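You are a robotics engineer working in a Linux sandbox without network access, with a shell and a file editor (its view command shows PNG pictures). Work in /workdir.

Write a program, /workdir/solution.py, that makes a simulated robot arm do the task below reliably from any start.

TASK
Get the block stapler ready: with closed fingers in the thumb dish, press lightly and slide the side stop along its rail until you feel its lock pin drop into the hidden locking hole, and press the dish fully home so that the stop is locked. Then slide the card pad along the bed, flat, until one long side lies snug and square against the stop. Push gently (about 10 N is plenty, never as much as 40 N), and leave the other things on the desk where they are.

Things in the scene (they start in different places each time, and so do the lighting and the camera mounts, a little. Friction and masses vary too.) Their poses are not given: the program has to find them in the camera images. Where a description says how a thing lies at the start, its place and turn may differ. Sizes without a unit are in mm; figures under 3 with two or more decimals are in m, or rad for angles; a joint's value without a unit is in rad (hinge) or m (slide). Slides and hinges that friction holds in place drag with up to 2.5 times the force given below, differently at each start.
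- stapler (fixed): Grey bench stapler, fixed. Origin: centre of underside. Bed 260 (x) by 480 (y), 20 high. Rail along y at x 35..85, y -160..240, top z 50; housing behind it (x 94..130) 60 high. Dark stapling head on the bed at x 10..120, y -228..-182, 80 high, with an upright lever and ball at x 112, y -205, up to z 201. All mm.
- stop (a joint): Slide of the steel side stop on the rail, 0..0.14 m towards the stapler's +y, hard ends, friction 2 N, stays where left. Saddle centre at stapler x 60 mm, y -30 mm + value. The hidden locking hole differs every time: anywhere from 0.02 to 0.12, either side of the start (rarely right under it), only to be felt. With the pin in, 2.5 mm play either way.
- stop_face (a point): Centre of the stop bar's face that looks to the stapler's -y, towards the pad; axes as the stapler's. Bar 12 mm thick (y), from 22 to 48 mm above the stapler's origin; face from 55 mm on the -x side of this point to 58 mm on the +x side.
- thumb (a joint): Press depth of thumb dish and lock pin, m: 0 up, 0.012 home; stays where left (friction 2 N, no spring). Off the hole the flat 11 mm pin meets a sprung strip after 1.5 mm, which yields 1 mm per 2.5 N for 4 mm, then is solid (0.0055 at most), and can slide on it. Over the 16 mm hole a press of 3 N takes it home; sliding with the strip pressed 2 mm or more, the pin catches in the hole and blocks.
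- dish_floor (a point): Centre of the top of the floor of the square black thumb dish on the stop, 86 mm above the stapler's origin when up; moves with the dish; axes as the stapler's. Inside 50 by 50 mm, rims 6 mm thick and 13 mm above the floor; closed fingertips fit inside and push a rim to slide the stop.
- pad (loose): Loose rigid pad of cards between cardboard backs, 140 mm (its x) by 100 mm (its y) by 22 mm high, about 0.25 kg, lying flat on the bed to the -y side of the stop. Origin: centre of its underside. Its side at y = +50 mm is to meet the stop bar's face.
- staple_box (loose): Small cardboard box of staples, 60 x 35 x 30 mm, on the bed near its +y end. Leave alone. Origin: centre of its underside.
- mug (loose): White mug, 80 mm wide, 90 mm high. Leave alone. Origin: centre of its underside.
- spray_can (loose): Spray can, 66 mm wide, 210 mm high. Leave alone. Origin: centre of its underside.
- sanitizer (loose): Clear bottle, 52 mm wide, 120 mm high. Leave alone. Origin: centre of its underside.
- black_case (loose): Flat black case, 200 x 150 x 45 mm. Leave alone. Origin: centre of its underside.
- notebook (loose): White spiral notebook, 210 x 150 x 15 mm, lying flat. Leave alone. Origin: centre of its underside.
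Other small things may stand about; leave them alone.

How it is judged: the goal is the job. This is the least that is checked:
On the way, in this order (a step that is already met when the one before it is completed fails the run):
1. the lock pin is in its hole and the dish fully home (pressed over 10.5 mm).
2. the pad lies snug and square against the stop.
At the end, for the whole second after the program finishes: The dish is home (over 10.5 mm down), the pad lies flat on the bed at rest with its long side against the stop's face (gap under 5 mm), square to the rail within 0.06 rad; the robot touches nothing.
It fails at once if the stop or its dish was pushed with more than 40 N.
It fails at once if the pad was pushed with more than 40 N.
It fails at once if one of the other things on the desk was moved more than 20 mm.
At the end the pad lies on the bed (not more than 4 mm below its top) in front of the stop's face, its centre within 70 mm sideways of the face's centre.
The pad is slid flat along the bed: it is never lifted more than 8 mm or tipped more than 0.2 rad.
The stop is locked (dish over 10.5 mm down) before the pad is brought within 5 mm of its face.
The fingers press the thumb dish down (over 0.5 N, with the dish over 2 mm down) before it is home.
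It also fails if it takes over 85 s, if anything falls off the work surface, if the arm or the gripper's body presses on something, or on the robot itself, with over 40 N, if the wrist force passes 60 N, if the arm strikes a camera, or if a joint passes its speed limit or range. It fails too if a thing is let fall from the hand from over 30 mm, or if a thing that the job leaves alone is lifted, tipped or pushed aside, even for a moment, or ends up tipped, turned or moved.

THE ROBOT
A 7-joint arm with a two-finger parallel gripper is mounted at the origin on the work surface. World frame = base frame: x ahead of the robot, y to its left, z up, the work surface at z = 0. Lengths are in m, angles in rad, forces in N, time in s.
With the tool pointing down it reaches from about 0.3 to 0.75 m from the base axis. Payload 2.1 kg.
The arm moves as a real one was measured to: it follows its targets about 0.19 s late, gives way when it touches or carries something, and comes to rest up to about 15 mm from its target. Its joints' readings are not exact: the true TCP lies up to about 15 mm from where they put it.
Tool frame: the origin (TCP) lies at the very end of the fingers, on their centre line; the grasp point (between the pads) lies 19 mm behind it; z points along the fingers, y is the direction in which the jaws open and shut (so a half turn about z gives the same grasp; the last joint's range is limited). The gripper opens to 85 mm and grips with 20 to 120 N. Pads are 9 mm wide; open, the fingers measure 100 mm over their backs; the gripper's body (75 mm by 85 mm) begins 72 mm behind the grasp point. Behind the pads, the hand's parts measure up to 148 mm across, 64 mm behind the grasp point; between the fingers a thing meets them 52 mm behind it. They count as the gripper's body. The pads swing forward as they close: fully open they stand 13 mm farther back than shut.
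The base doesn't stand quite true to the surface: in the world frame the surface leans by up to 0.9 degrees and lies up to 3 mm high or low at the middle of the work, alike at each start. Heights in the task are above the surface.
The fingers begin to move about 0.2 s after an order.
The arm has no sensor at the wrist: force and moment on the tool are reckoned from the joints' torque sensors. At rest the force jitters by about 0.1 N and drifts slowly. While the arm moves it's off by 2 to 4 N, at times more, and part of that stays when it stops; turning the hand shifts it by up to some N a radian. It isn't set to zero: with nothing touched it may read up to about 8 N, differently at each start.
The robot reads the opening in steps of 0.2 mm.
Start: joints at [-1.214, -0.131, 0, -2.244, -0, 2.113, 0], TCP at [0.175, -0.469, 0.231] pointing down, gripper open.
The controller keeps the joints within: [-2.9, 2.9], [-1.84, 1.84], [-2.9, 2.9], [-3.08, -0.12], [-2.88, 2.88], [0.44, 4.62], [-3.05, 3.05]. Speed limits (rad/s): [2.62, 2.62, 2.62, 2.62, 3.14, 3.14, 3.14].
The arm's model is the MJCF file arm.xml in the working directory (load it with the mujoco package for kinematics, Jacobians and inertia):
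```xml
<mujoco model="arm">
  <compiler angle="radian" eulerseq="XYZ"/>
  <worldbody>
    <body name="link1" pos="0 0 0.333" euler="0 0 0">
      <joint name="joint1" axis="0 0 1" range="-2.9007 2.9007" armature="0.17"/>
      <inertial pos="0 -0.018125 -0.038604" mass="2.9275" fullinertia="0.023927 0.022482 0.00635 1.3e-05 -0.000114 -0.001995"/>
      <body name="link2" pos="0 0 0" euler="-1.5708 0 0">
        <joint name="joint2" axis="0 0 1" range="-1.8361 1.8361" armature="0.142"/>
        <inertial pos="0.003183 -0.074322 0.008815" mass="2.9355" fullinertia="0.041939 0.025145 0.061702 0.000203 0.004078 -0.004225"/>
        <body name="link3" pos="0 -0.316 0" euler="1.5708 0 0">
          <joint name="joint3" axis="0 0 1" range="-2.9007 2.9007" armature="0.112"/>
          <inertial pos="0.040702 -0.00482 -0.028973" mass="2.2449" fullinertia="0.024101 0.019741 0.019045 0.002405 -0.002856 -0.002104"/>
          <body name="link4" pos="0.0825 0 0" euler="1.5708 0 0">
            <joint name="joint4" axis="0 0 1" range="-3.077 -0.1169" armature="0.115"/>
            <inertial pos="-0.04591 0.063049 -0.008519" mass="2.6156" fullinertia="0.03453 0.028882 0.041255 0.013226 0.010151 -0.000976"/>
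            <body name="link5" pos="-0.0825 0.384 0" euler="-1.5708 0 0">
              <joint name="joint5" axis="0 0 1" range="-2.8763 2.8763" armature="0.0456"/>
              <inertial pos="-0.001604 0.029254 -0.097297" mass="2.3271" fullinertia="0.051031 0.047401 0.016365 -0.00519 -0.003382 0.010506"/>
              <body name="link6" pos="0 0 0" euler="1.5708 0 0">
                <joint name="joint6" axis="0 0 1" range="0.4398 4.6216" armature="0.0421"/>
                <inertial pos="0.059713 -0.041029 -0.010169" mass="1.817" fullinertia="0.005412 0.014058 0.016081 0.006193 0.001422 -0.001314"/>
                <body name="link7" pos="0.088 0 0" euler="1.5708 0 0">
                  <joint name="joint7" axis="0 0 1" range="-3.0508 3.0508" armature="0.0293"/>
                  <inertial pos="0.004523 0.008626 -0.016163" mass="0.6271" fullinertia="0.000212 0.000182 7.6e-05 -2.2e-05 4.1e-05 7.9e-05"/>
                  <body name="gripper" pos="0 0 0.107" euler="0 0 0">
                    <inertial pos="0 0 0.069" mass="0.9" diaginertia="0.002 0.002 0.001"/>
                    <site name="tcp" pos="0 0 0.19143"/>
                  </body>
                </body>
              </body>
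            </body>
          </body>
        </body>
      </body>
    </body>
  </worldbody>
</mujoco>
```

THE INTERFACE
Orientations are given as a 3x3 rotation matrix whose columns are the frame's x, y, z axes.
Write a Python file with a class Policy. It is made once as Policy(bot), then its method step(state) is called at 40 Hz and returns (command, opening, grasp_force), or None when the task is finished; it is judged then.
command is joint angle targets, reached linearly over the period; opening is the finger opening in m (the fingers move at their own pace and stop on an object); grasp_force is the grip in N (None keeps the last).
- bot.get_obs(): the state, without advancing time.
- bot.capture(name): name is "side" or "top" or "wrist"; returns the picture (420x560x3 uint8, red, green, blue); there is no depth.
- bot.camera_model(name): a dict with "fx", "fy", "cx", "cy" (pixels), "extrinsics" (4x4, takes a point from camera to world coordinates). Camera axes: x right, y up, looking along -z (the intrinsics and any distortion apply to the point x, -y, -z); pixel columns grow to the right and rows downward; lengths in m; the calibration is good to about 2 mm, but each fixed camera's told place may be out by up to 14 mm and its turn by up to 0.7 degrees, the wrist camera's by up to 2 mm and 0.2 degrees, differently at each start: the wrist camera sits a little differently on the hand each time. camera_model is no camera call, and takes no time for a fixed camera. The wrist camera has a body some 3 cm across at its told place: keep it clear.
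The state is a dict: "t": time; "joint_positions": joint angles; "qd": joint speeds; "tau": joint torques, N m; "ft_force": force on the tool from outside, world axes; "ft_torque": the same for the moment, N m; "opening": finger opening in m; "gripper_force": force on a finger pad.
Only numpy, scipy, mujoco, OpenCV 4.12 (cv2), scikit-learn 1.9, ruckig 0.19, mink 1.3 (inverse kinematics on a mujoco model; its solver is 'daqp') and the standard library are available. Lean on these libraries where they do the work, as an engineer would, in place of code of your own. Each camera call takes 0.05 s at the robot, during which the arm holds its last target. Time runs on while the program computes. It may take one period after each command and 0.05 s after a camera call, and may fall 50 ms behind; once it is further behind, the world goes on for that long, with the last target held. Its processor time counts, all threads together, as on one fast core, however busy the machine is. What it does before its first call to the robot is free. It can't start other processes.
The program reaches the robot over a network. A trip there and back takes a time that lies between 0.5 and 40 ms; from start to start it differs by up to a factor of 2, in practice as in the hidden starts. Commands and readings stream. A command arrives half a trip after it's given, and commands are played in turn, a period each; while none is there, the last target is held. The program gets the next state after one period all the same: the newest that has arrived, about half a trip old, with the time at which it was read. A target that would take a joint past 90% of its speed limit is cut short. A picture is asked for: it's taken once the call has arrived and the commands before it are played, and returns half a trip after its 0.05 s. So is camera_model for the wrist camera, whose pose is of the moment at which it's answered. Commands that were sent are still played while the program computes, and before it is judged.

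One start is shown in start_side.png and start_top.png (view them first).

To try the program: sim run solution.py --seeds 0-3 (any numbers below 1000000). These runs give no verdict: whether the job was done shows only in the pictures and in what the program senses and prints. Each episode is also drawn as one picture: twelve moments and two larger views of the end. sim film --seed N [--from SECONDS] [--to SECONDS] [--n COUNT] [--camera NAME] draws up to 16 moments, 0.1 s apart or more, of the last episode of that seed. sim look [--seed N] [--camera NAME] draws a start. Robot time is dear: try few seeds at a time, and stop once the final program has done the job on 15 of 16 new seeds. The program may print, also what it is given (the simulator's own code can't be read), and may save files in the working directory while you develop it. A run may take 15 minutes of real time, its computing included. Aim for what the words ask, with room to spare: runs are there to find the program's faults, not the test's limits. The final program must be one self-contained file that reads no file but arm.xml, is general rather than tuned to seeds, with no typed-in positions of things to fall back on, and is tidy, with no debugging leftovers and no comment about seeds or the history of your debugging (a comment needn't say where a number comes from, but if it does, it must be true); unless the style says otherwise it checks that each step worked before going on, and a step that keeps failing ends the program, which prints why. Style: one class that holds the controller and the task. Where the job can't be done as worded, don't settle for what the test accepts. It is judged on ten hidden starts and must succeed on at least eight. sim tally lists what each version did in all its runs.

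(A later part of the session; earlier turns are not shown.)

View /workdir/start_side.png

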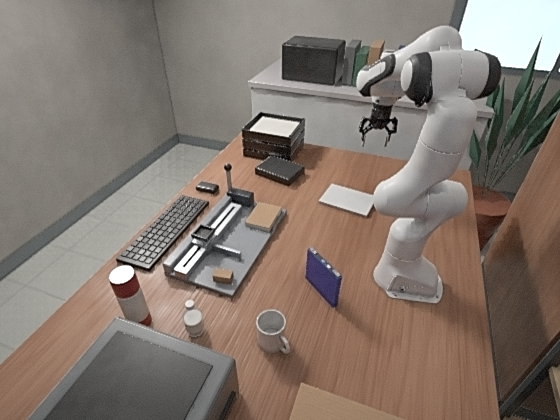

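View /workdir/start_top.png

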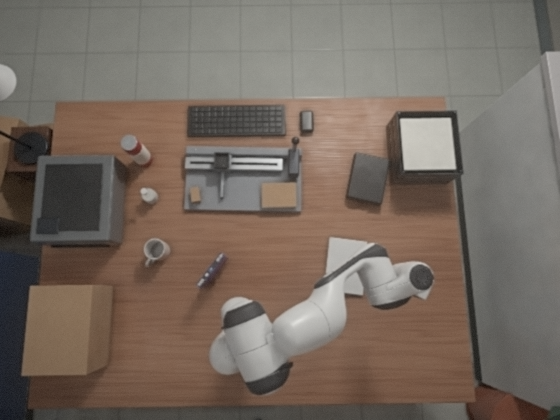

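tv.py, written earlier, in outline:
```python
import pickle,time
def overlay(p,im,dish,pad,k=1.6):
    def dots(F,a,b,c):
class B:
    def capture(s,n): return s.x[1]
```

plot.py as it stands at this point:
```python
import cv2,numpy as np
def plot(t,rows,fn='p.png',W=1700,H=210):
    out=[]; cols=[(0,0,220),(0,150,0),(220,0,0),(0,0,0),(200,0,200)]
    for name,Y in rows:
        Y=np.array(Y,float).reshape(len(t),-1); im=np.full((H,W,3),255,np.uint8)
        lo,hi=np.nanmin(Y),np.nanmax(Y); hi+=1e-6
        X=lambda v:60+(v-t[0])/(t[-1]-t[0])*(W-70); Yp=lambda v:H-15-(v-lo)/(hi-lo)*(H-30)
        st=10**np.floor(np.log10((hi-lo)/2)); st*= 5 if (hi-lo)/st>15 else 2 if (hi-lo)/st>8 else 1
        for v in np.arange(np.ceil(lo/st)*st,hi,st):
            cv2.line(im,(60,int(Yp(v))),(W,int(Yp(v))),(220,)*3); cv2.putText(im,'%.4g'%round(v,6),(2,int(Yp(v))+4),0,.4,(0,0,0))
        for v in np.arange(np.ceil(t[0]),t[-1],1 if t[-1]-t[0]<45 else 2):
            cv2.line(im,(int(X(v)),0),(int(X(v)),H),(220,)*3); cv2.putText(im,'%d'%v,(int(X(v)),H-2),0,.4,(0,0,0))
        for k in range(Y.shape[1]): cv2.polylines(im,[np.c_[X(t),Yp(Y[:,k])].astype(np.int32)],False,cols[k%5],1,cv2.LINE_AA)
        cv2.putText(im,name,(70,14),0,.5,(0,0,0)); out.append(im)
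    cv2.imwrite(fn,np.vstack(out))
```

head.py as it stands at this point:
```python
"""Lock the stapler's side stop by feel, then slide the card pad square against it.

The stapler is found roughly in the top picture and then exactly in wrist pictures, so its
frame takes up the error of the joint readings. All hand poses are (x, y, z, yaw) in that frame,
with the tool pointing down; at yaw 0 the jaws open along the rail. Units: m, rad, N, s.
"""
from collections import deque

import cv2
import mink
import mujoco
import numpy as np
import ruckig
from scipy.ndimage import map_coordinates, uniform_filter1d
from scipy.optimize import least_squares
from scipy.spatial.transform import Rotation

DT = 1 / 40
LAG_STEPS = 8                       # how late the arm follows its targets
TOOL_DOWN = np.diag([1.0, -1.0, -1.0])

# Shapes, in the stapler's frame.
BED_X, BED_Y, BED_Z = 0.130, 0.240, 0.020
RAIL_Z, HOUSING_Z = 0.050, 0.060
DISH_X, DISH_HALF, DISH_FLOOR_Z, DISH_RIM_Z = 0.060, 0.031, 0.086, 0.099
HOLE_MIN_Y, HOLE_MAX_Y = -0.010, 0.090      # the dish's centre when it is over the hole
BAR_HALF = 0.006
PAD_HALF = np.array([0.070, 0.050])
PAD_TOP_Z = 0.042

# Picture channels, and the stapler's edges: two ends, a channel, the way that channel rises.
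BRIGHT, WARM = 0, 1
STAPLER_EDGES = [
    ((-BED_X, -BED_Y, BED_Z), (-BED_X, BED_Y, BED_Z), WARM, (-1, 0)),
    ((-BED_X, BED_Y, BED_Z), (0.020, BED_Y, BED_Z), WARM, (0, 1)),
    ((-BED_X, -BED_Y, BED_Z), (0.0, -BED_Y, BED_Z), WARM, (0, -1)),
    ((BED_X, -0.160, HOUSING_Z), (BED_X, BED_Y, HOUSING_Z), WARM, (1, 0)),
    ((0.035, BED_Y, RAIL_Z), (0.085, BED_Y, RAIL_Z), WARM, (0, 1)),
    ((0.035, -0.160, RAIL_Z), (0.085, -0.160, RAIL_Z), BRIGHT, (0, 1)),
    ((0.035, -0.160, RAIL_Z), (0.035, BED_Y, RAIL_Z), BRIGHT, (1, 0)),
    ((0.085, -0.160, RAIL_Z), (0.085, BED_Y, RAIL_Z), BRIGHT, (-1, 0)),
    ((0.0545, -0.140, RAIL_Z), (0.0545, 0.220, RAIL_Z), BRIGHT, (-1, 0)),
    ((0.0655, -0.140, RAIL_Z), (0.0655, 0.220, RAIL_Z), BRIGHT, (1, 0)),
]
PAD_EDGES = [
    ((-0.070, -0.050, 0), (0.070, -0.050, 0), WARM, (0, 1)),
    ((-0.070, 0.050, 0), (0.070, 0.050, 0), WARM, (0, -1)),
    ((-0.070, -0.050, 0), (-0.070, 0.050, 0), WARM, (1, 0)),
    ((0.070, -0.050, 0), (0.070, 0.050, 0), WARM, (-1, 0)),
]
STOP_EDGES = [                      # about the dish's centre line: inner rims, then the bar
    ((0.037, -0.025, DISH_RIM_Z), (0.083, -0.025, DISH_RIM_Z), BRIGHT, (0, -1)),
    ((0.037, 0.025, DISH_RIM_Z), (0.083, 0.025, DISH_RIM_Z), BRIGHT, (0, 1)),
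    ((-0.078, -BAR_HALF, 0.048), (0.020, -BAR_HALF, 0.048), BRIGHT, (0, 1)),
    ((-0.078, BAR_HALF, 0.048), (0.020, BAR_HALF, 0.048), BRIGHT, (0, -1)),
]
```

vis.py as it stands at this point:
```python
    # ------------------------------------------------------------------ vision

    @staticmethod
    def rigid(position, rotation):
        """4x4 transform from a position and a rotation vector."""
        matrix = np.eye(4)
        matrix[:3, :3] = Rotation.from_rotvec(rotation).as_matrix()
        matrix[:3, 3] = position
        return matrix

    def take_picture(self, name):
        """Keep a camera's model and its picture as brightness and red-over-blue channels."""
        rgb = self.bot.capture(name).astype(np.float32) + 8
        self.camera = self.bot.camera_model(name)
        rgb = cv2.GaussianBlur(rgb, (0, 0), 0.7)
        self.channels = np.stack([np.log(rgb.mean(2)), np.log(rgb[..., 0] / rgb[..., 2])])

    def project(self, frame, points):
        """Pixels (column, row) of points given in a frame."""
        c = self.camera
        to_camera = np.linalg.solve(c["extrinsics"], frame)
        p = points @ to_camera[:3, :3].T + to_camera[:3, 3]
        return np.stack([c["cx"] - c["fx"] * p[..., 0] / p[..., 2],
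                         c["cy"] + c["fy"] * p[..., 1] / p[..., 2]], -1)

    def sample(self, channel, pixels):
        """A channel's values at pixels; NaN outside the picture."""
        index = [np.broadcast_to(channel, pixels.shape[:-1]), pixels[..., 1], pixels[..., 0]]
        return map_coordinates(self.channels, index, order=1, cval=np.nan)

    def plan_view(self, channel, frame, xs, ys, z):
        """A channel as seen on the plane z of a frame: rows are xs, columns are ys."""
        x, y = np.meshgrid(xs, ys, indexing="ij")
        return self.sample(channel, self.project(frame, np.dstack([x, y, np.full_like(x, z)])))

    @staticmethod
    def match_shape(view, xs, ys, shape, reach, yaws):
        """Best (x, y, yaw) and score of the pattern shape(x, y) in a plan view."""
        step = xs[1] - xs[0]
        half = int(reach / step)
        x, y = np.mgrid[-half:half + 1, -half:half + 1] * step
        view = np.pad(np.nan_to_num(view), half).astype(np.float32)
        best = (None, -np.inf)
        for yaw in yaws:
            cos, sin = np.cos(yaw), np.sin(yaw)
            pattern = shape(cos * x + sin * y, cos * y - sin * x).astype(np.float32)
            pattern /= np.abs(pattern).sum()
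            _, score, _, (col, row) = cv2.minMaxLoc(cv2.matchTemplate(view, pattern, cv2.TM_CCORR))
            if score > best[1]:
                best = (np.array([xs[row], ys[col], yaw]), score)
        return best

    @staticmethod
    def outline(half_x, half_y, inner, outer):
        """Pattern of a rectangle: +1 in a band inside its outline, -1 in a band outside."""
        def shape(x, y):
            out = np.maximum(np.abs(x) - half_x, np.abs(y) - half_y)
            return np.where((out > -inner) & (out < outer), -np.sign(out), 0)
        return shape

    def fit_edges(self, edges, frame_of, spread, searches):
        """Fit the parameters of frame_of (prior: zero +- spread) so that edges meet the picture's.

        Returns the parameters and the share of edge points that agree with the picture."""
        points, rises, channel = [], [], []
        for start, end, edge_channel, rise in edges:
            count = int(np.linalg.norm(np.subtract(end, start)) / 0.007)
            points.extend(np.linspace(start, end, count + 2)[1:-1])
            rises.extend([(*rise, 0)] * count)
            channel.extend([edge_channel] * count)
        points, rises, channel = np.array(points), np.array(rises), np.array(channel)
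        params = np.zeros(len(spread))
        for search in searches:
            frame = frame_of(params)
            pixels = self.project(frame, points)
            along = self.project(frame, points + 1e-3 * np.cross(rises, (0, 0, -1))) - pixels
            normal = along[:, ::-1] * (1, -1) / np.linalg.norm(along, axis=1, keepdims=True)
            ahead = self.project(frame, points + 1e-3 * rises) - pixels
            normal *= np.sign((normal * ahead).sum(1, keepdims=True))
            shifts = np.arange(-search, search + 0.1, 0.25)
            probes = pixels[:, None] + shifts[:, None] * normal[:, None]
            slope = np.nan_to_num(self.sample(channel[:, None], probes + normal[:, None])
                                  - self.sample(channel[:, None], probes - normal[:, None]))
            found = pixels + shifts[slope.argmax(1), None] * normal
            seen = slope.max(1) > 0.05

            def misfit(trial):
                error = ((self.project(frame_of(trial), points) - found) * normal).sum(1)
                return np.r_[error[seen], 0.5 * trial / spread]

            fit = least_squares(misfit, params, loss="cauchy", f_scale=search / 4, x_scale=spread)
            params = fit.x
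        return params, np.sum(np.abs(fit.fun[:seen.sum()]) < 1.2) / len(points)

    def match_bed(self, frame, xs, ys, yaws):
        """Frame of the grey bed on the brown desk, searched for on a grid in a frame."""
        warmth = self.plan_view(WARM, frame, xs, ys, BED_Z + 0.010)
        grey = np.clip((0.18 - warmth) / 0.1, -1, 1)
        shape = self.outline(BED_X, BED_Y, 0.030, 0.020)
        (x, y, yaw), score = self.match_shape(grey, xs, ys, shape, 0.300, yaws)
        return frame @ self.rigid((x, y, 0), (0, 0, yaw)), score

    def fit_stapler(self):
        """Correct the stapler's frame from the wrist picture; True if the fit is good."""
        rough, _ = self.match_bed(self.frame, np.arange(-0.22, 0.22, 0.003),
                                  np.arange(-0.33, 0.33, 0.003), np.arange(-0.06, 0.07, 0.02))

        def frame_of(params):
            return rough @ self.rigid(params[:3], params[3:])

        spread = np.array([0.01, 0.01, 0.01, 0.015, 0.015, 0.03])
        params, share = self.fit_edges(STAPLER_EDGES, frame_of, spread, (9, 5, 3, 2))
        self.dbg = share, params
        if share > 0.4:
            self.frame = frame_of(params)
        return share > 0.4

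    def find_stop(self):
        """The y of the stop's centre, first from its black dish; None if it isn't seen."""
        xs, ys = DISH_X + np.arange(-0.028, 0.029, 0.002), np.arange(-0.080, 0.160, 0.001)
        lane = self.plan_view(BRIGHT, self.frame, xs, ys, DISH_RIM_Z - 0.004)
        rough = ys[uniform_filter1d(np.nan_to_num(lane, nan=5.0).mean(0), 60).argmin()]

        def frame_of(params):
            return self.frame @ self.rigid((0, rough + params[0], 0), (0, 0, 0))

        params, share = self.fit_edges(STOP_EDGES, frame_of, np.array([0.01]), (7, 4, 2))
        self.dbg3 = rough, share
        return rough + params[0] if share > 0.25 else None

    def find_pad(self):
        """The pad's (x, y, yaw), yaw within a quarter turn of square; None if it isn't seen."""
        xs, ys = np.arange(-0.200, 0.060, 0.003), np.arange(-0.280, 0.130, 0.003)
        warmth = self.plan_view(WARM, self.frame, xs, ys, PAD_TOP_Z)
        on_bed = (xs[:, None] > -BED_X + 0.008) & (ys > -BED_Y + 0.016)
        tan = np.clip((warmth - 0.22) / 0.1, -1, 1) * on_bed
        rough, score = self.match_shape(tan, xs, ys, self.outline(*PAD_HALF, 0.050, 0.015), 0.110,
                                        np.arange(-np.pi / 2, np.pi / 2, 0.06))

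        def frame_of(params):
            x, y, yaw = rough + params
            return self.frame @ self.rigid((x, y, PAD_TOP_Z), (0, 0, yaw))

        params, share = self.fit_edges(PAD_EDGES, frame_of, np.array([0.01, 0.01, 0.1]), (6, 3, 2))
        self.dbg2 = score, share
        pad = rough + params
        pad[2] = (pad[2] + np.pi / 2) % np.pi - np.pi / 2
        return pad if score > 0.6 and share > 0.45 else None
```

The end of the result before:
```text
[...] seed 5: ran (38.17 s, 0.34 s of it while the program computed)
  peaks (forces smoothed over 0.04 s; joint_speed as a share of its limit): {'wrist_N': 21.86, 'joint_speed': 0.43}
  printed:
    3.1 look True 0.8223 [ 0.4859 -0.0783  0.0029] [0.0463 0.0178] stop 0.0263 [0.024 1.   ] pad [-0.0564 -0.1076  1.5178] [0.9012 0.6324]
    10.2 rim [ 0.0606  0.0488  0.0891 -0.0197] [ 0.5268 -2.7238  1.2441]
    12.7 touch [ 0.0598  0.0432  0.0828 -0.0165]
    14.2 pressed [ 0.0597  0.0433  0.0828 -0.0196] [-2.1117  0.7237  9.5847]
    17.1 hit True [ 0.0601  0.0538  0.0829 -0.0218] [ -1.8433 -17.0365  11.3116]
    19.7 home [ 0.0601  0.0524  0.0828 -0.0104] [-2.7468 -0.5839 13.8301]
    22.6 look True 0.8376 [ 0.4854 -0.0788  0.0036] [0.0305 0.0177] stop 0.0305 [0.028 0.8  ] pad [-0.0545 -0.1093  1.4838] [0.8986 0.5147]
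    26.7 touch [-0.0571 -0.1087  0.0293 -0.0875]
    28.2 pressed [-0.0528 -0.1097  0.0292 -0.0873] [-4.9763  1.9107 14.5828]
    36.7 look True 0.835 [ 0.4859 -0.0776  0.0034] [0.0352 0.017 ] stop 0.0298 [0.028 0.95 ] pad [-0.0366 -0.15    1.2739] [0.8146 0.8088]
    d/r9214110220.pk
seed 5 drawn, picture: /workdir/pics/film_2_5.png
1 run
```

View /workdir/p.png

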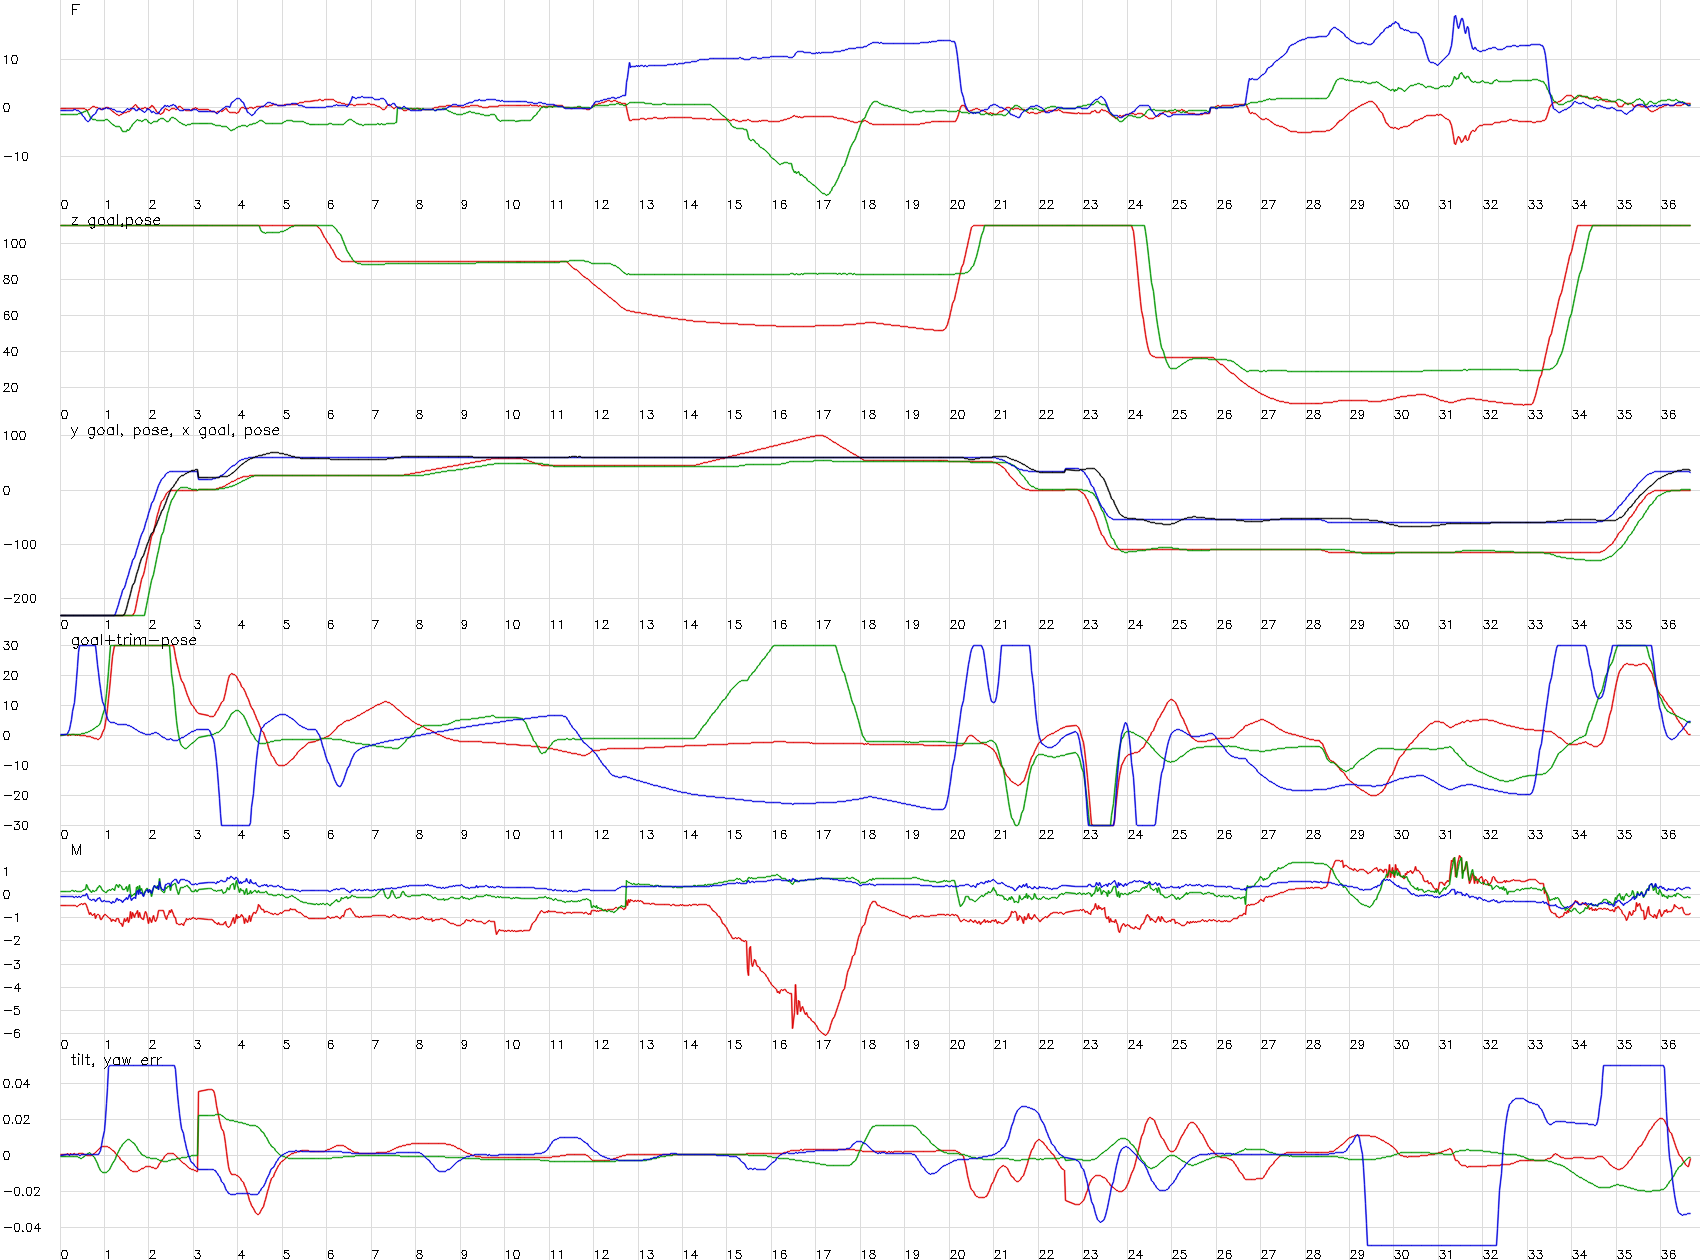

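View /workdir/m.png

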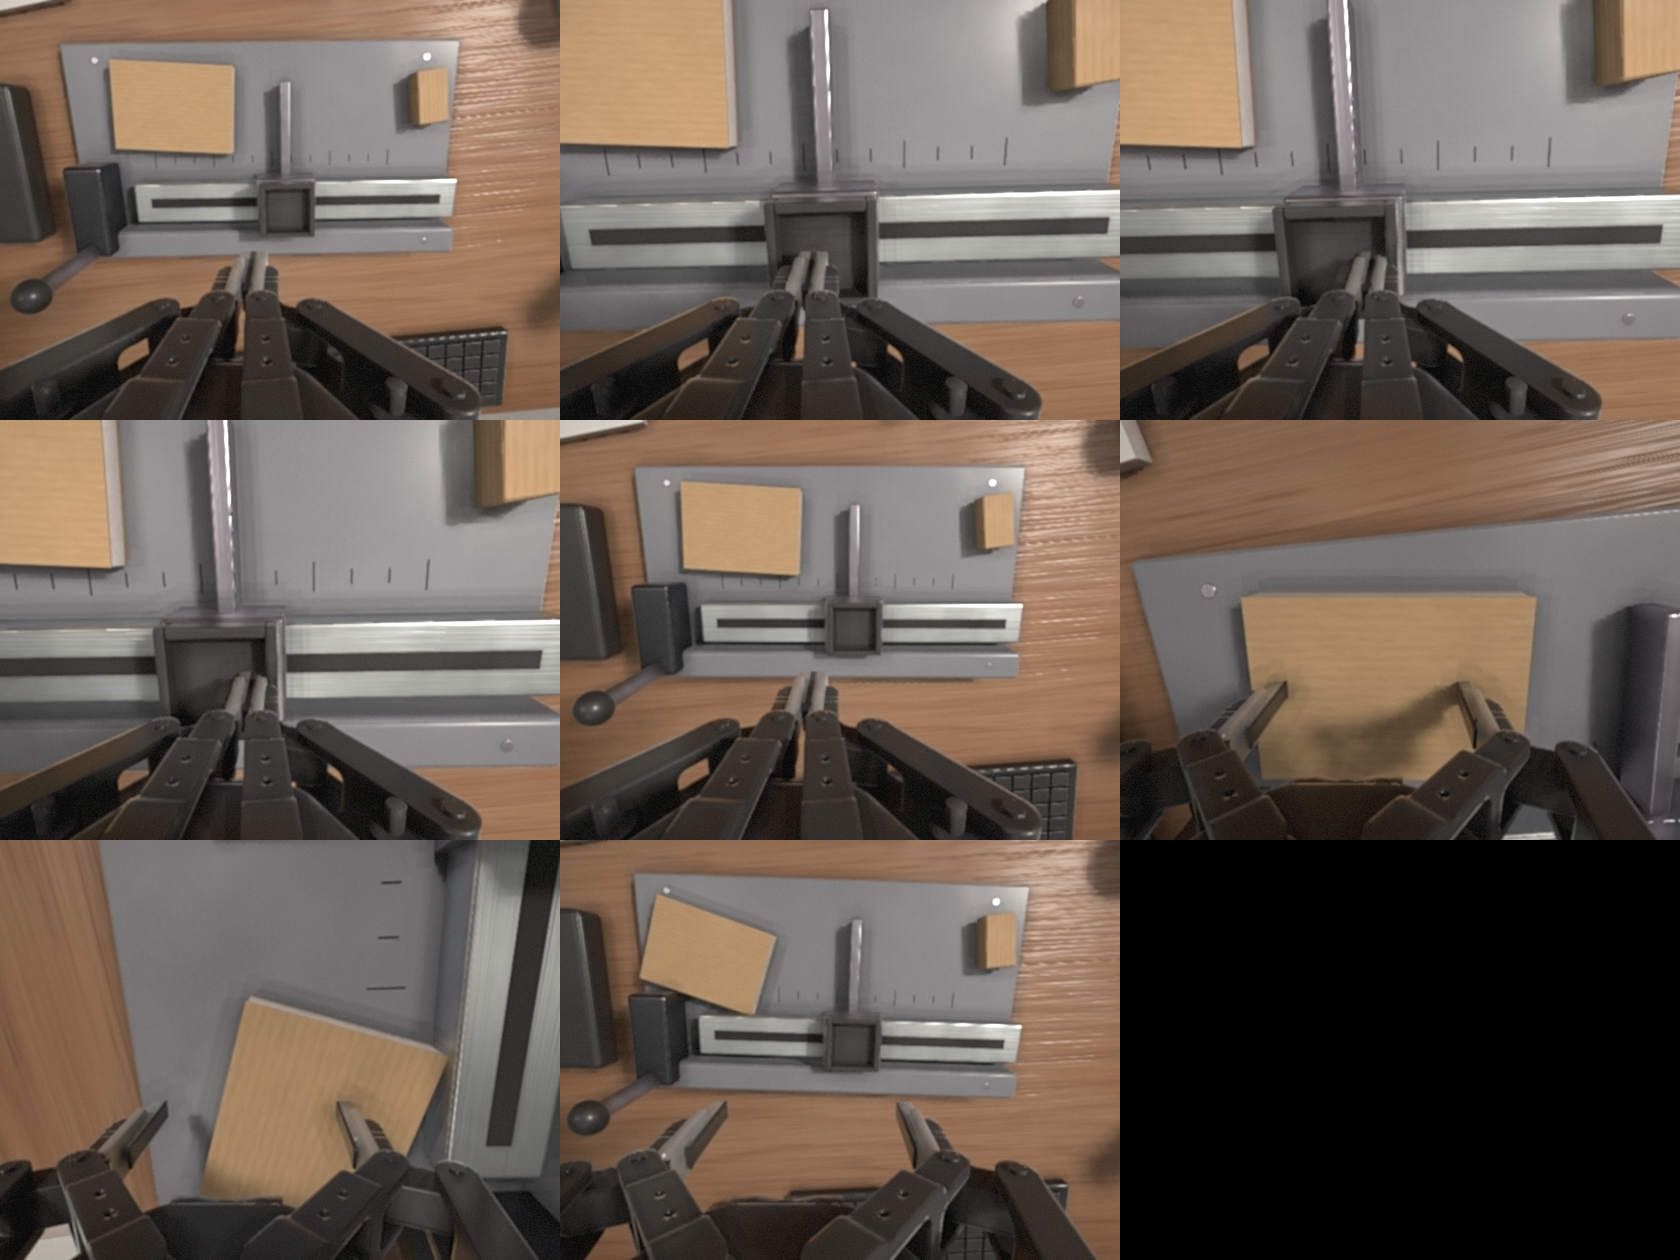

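```bash
cd /workdir; cat > t3.py <<'E'
from tv import *
l,s=pickle.load(open('d/r9214110220.pk','rb')); p=P(); p.bot=B()
T=np.array([x['t'] for x in l]); out=[]
for k in (1,2,3,4,5):
    x=s[k]; p.bot.x=x; p.take_picture('wrist'); p.frame=x[3]; F=x[3]
    if k in(1,5): p.fit_stapler(); F0=p.frame
    else:
        p.frame=F=s[2][3]
        fo=lambda q:F@p.rigid(q[:3],q[3:])
        q,sh=p.fit_edges(STAPLER_EDGES+[((.0545,.22,.05),(.0655,.22,.05),0,(0,1))]*3+[((.0545,-.14,.05),(.0655,-.14,.05),0,(0,-1))]*3,fo,np.array([.01,.01,.01,.015,.015,.03]),(12,9,5,3,2)); p.frame=fo(q)
        po=l[np.searchsorted(T,x[4])]['pose']; print(q,sh,po,np.linalg.solve(p.frame,F)@np.r_[po[:3],1])
    y=p.find_stop()
    E=STOP_EDGES[:2]+[((.035,-.023,.099),(.035,.023,.099),0,(-1,0))]
    q,sh=p.fit_edges(E,lambda q:p.frame@p.rigid((0,y+q[0],q[1]),(0,0,0)),np.array([.01,.03]),(8,5,3)); print(k,y,q,sh)
    u=p.project(p.frame,np.array([.05,y,.08])).astype(int); r=45 if k in(1,5) else 85
    out.append(cv2.resize(x[1][u[1]-r:u[1]+r,u[0]-r:u[0]+r,::-1],(560,560),interpolation=cv2.INTER_CUBIC))
out=[out[0],out[4],out[0]*0]+out[1:4]
cv2.imwrite('m.png',cv2.convertScaleAbs(np.vstack([np.hstack(out[:3]),np.hstack(out[3:])]),alpha=1.5))
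E
python t3.py; sim film --seed 5 --from 5.5 --to 21 --n 8 --camera side
```

View /workdir/m.png

View /workdir/pics/film_2_5.png

```text
1 0.026319817701664194 [ 0.0007 -0.0112] 1.0
[-0.0018 -0.002   0.0062  0.0343  0.0475  0.0164] 0.4775 [ 0.0577  0.0261  0.1117 -0.0216] [0.0549 0.0308 0.1072 1.    ]
2 0.03510682995124211 [ 0.0001 -0.0033] 0.5
[ 0.0085  0.0141 -0.0113  0.0289 -0.0824  0.0135] 0.41 [ 0.0606  0.0488  0.0891 -0.0197] [0.0606 0.0367 0.0947 1.    ]
3 0.01627850046292872 [-0.0017 -0.0036] 0.6666666666666666
[ 0.0075  0.0132 -0.0096  0.0261 -0.0727  0.0122] 0.395 [ 0.0601  0.0524  0.0828 -0.0104] [0.0596 0.0408 0.0873 1.    ]
4 0.021305468234604767 [-0.0034 -0.0129] 0.6666666666666666
5 0.03051669055194676 [ 0.     -0.0222] 0.9444444444444444
picture: /workdir/pics/part_0_5.png
```

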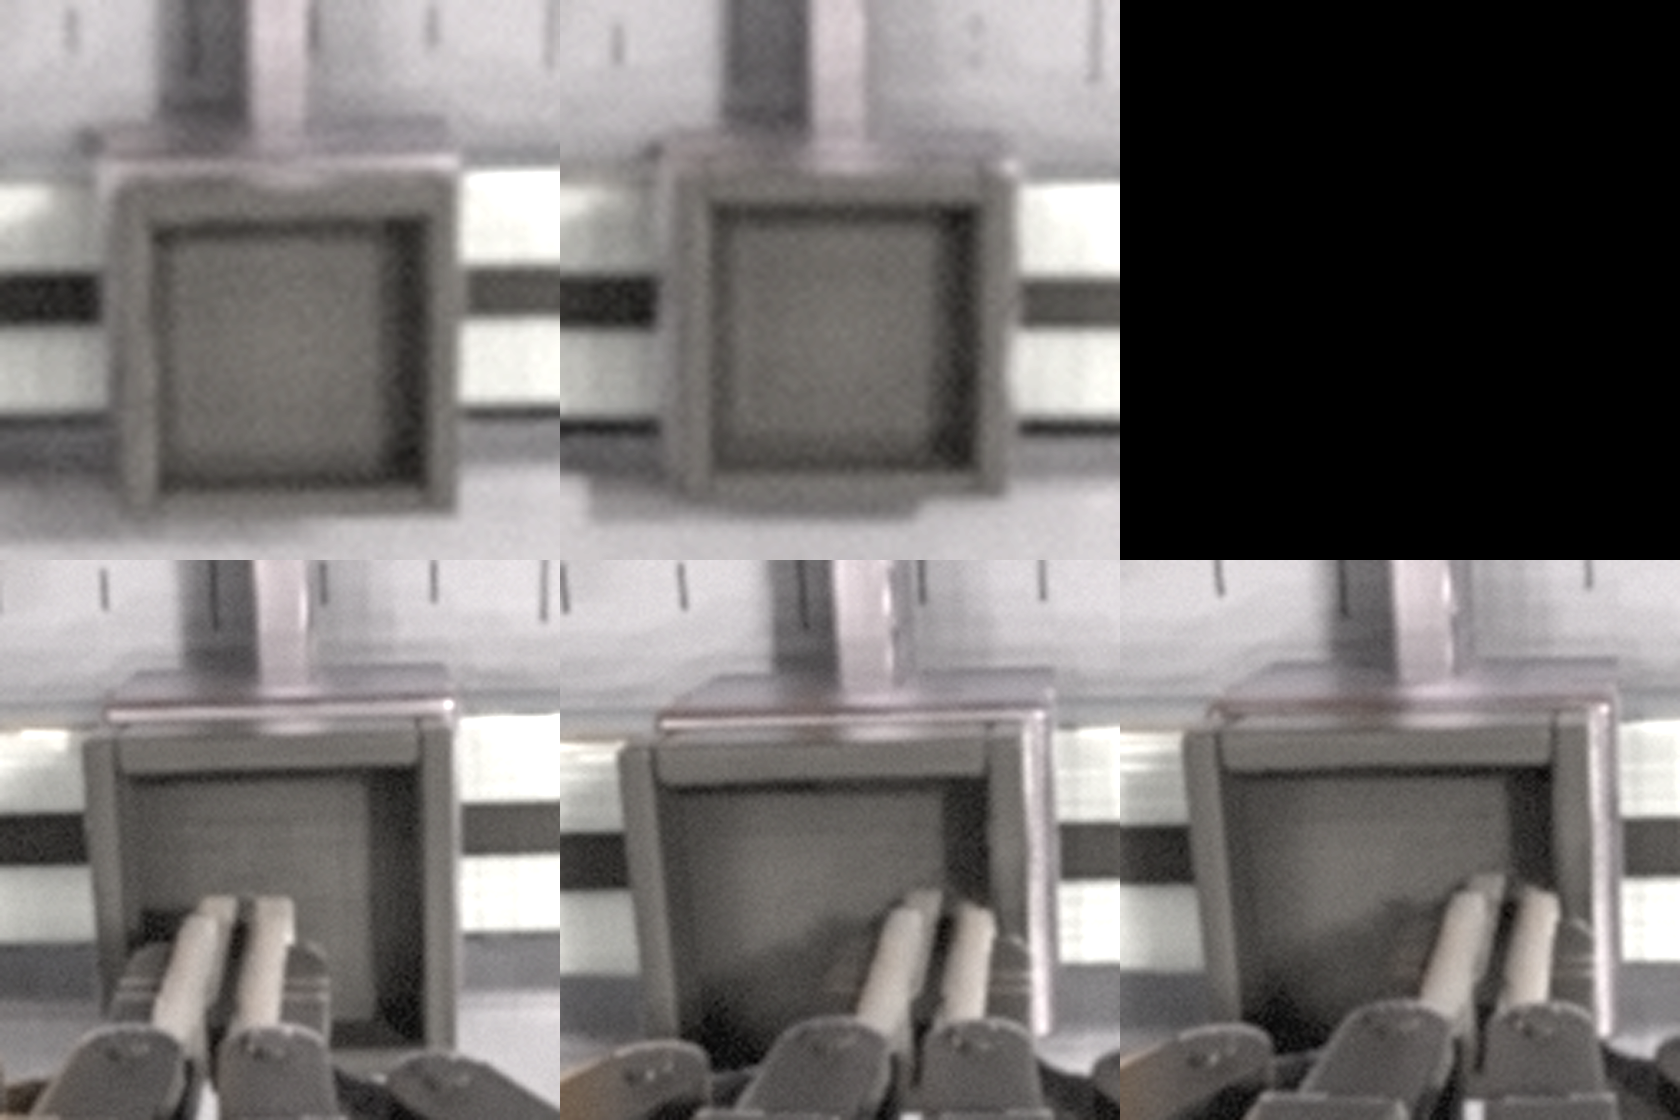

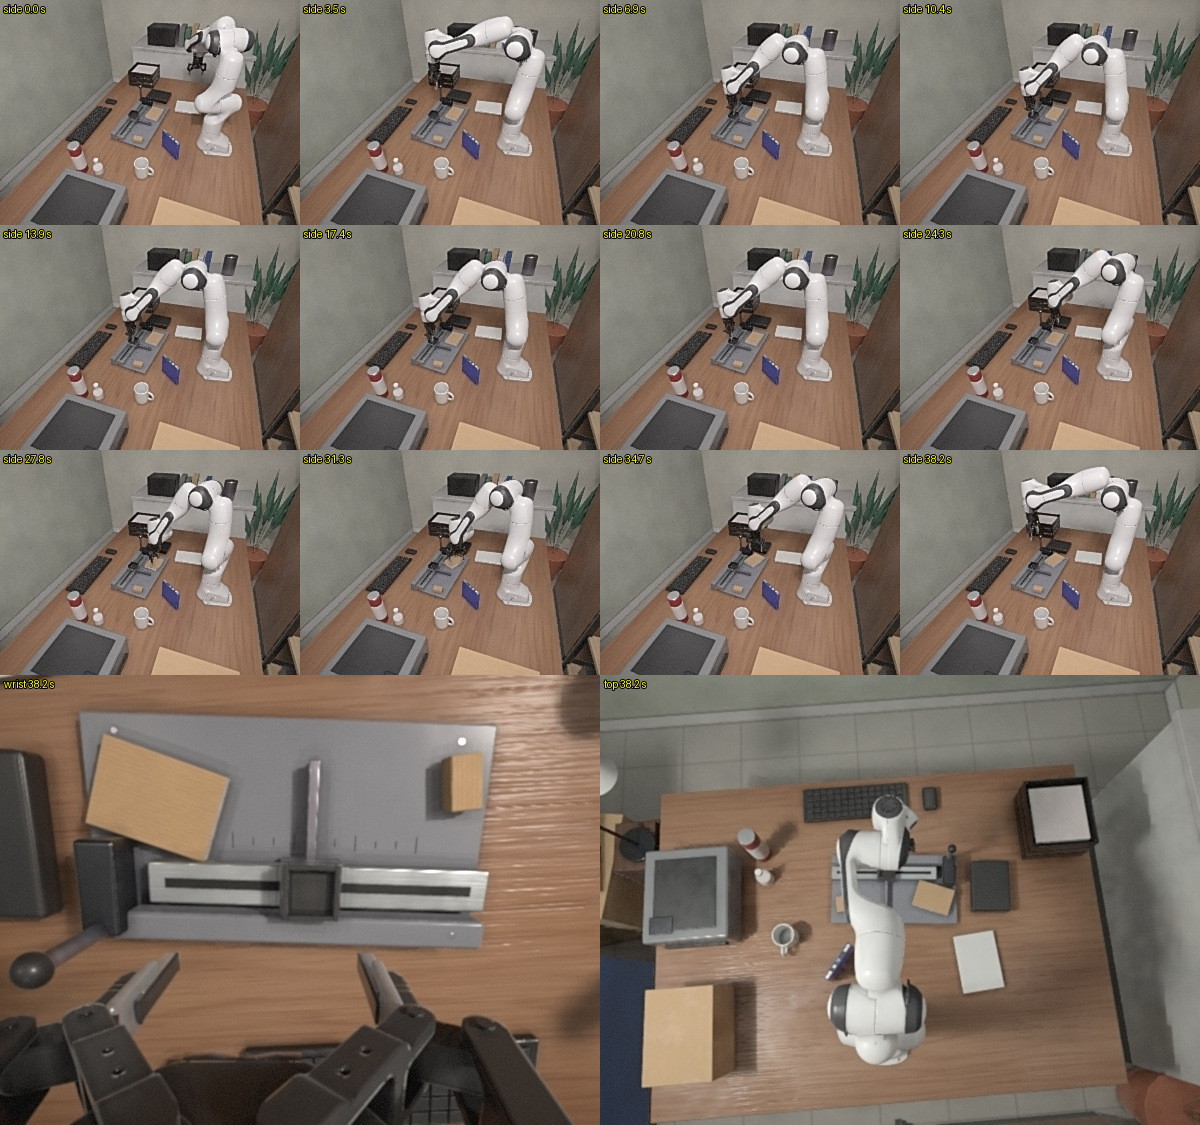

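```bash
cd /workdir; cat > t4.py <<'E'
from tv import *
from plot import plot
l,s=pickle.load(open('d/r9214110220.pk','rb')); p=P(); p.bot=B()
l0,s0=pickle.load(open('d/probe.pk','rb'))
E=STAPLER_EDGES+[((.0545,.22,.05),(.0655,.22,.05),0,(0,1)),((.0545,-.14,.05),(.0655,-.14,.05),0,(0,-1))]
rows=[]
for k in (1,5,8):
    x=s[k]; p.bot.x=x; p.take_picture('wrist'); p.frame=x[3]; p.fit_stapler(); R=[]
    for a,b,c,r in E:
        pts=np.linspace(a,b,42)[1:-1]; sh=np.arange(-5,5,.1)*1e-3; r=np.r_[r,0]
        Q=pts[:,None]+sh[:,None]*r; res=[]
        for ch in (0,1):
            sl=p.sample(ch,p.project(p.frame,Q+.001*r))-p.sample(ch,p.project(p.frame,Q-.001*r))
            if ch!=c: sl=abs(sl)
            res.append(sh[sl.argmax(1)]*1e3)
        R.append(np.c_[res[c],res[1-c] if c else res[c]])
    rows.append((str(p.frame[:2,2]),np.vstack(R)))
plot(np.arange(len(E)*40)/40,rows,H=300)
E
python t4.py
```

View /workdir/p.png

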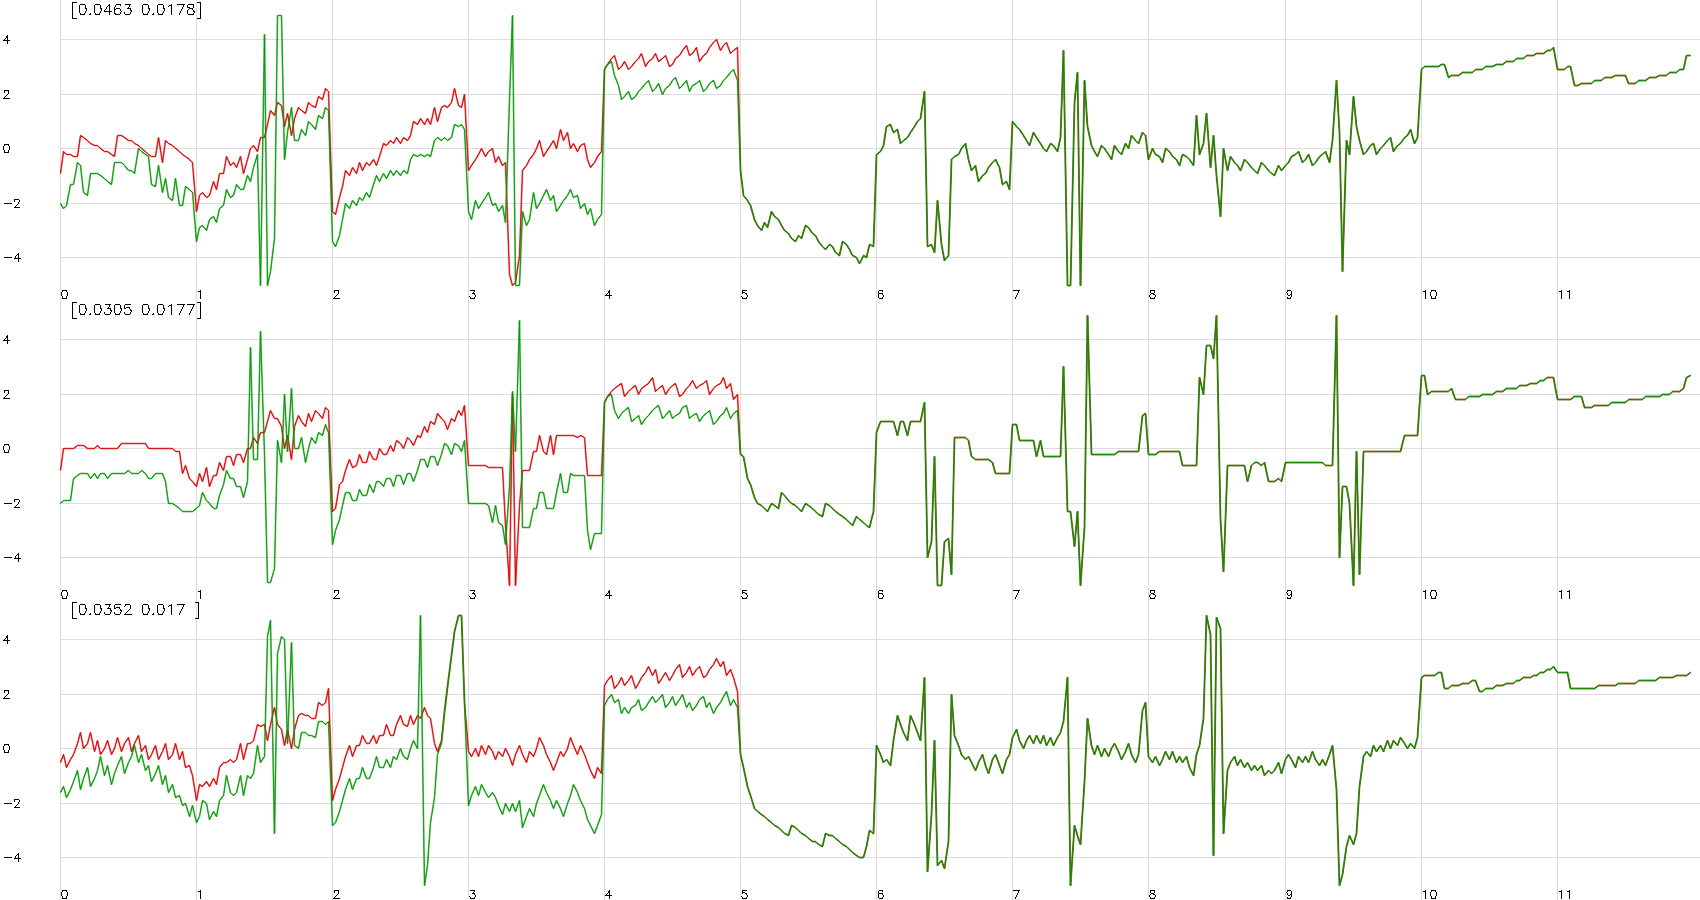

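```bash
cd /workdir; python - <<'E'
h=open('head.py').read()
h=h.replace("    ((BED_X, -0.160, HOUSING_Z), (BED_X, BED_Y, HOUSING_Z), WARM, (1, 0)),\n","")
h=h.replace("RAIL_Z, HOUSING_Z = 0.050, 0.060","RAIL_Z = 0.050")
h=h.replace("""BRIGHT, (1, 0)),
]
PAD""","""BRIGHT, (1, 0)),
    ((0.056, -0.140, RAIL_Z), (0.064, -0.140, RAIL_Z), BRIGHT, (0, -1)),
    ((0.056, 0.220, RAIL_Z), (0.064, 0.220, RAIL_Z), BRIGHT, (0, 1)),
]
PAD""")
open('head.py','w').write(h)
v=open('vis.py').read()
v=v.replace("count = int(np.linalg.norm(np.subtract(end, start)) / 0.007)","count = EDGE_POINTS").replace("        points, rises, channel = [], [], []\n","        points, rises, channel, count = [], [], [], 20\n").replace("            count = EDGE_POINTS\n","")
open('vis.py','w').write(v)
E
sed -i 's/^E=STAPLER_EDGES+.*/E=STAPLER_EDGES+[((.13,-.16,.06),(.13,.24,.06),1,(1,0))]/; s/p.fit_stapler(); R/p.fit_stapler(); print(p.dbg[0],p.frame[:3,3],p.find_stop(),p.find_pad(),p.dbg2); R/' t4.py; python t4.py; sed -i 's/STAPLER_EDGES+.*\*3,fo/STAPLER_EDGES,fo/' t3.py; python t3.py
```

View /workdir/p.png

```text
0.9045454545454545 [ 0.4865 -0.0785  0.0065] 0.026461784659838318 [-0.0551 -0.1072  1.5195] (0.9041213989257812, np.float64(0.5875))
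0.9045454545454545 [ 0.4857 -0.0789  0.0062] 0.030746825195641064 [-0.0551 -0.1067  1.5195] (0.9005550146102905, np.float64(0.5875))
0.9136363636363637 [ 0.4865 -0.0779  0.0067] 0.030156503445085133 [-0.0355 -0.1489  1.2771] (0.8318673372268677, np.float64(0.7))
1 0.026461784659838318 [ 0.0001 -0.0013] 0.9833333333333333
[ 0.0053 -0.0024 -0.0002  0.0746 -0.1062  0.0237] 0.4409090909090909 [ 0.0577  0.0261  0.1117 -0.0216] [0.0645 0.0351 0.1033 1.    ]
2 0.03755789991913524 [0.0017 0.017 ] 0.7833333333333333
[ 0.0085  0.0151 -0.0118  0.0276 -0.0766  0.0127] 0.33181818181818185 [ 0.0606  0.0488  0.0891 -0.0197] [0.0601 0.0357 0.0957 1.    ]
3 0.01494958499860307 [-0.0023 -0.005 ] 0.65
[ 0.008   0.0151 -0.0108  0.0198 -0.0743  0.0105] 0.35 [ 0.0601  0.0524  0.0828 -0.0104] [0.0593 0.0385 0.0887 1.    ]
4 0.018832061327562433 [-0.0033 -0.0123] 0.6666666666666666
5 0.030746825195641064 [ 0.0001 -0.0143] 0.9333333333333333
```

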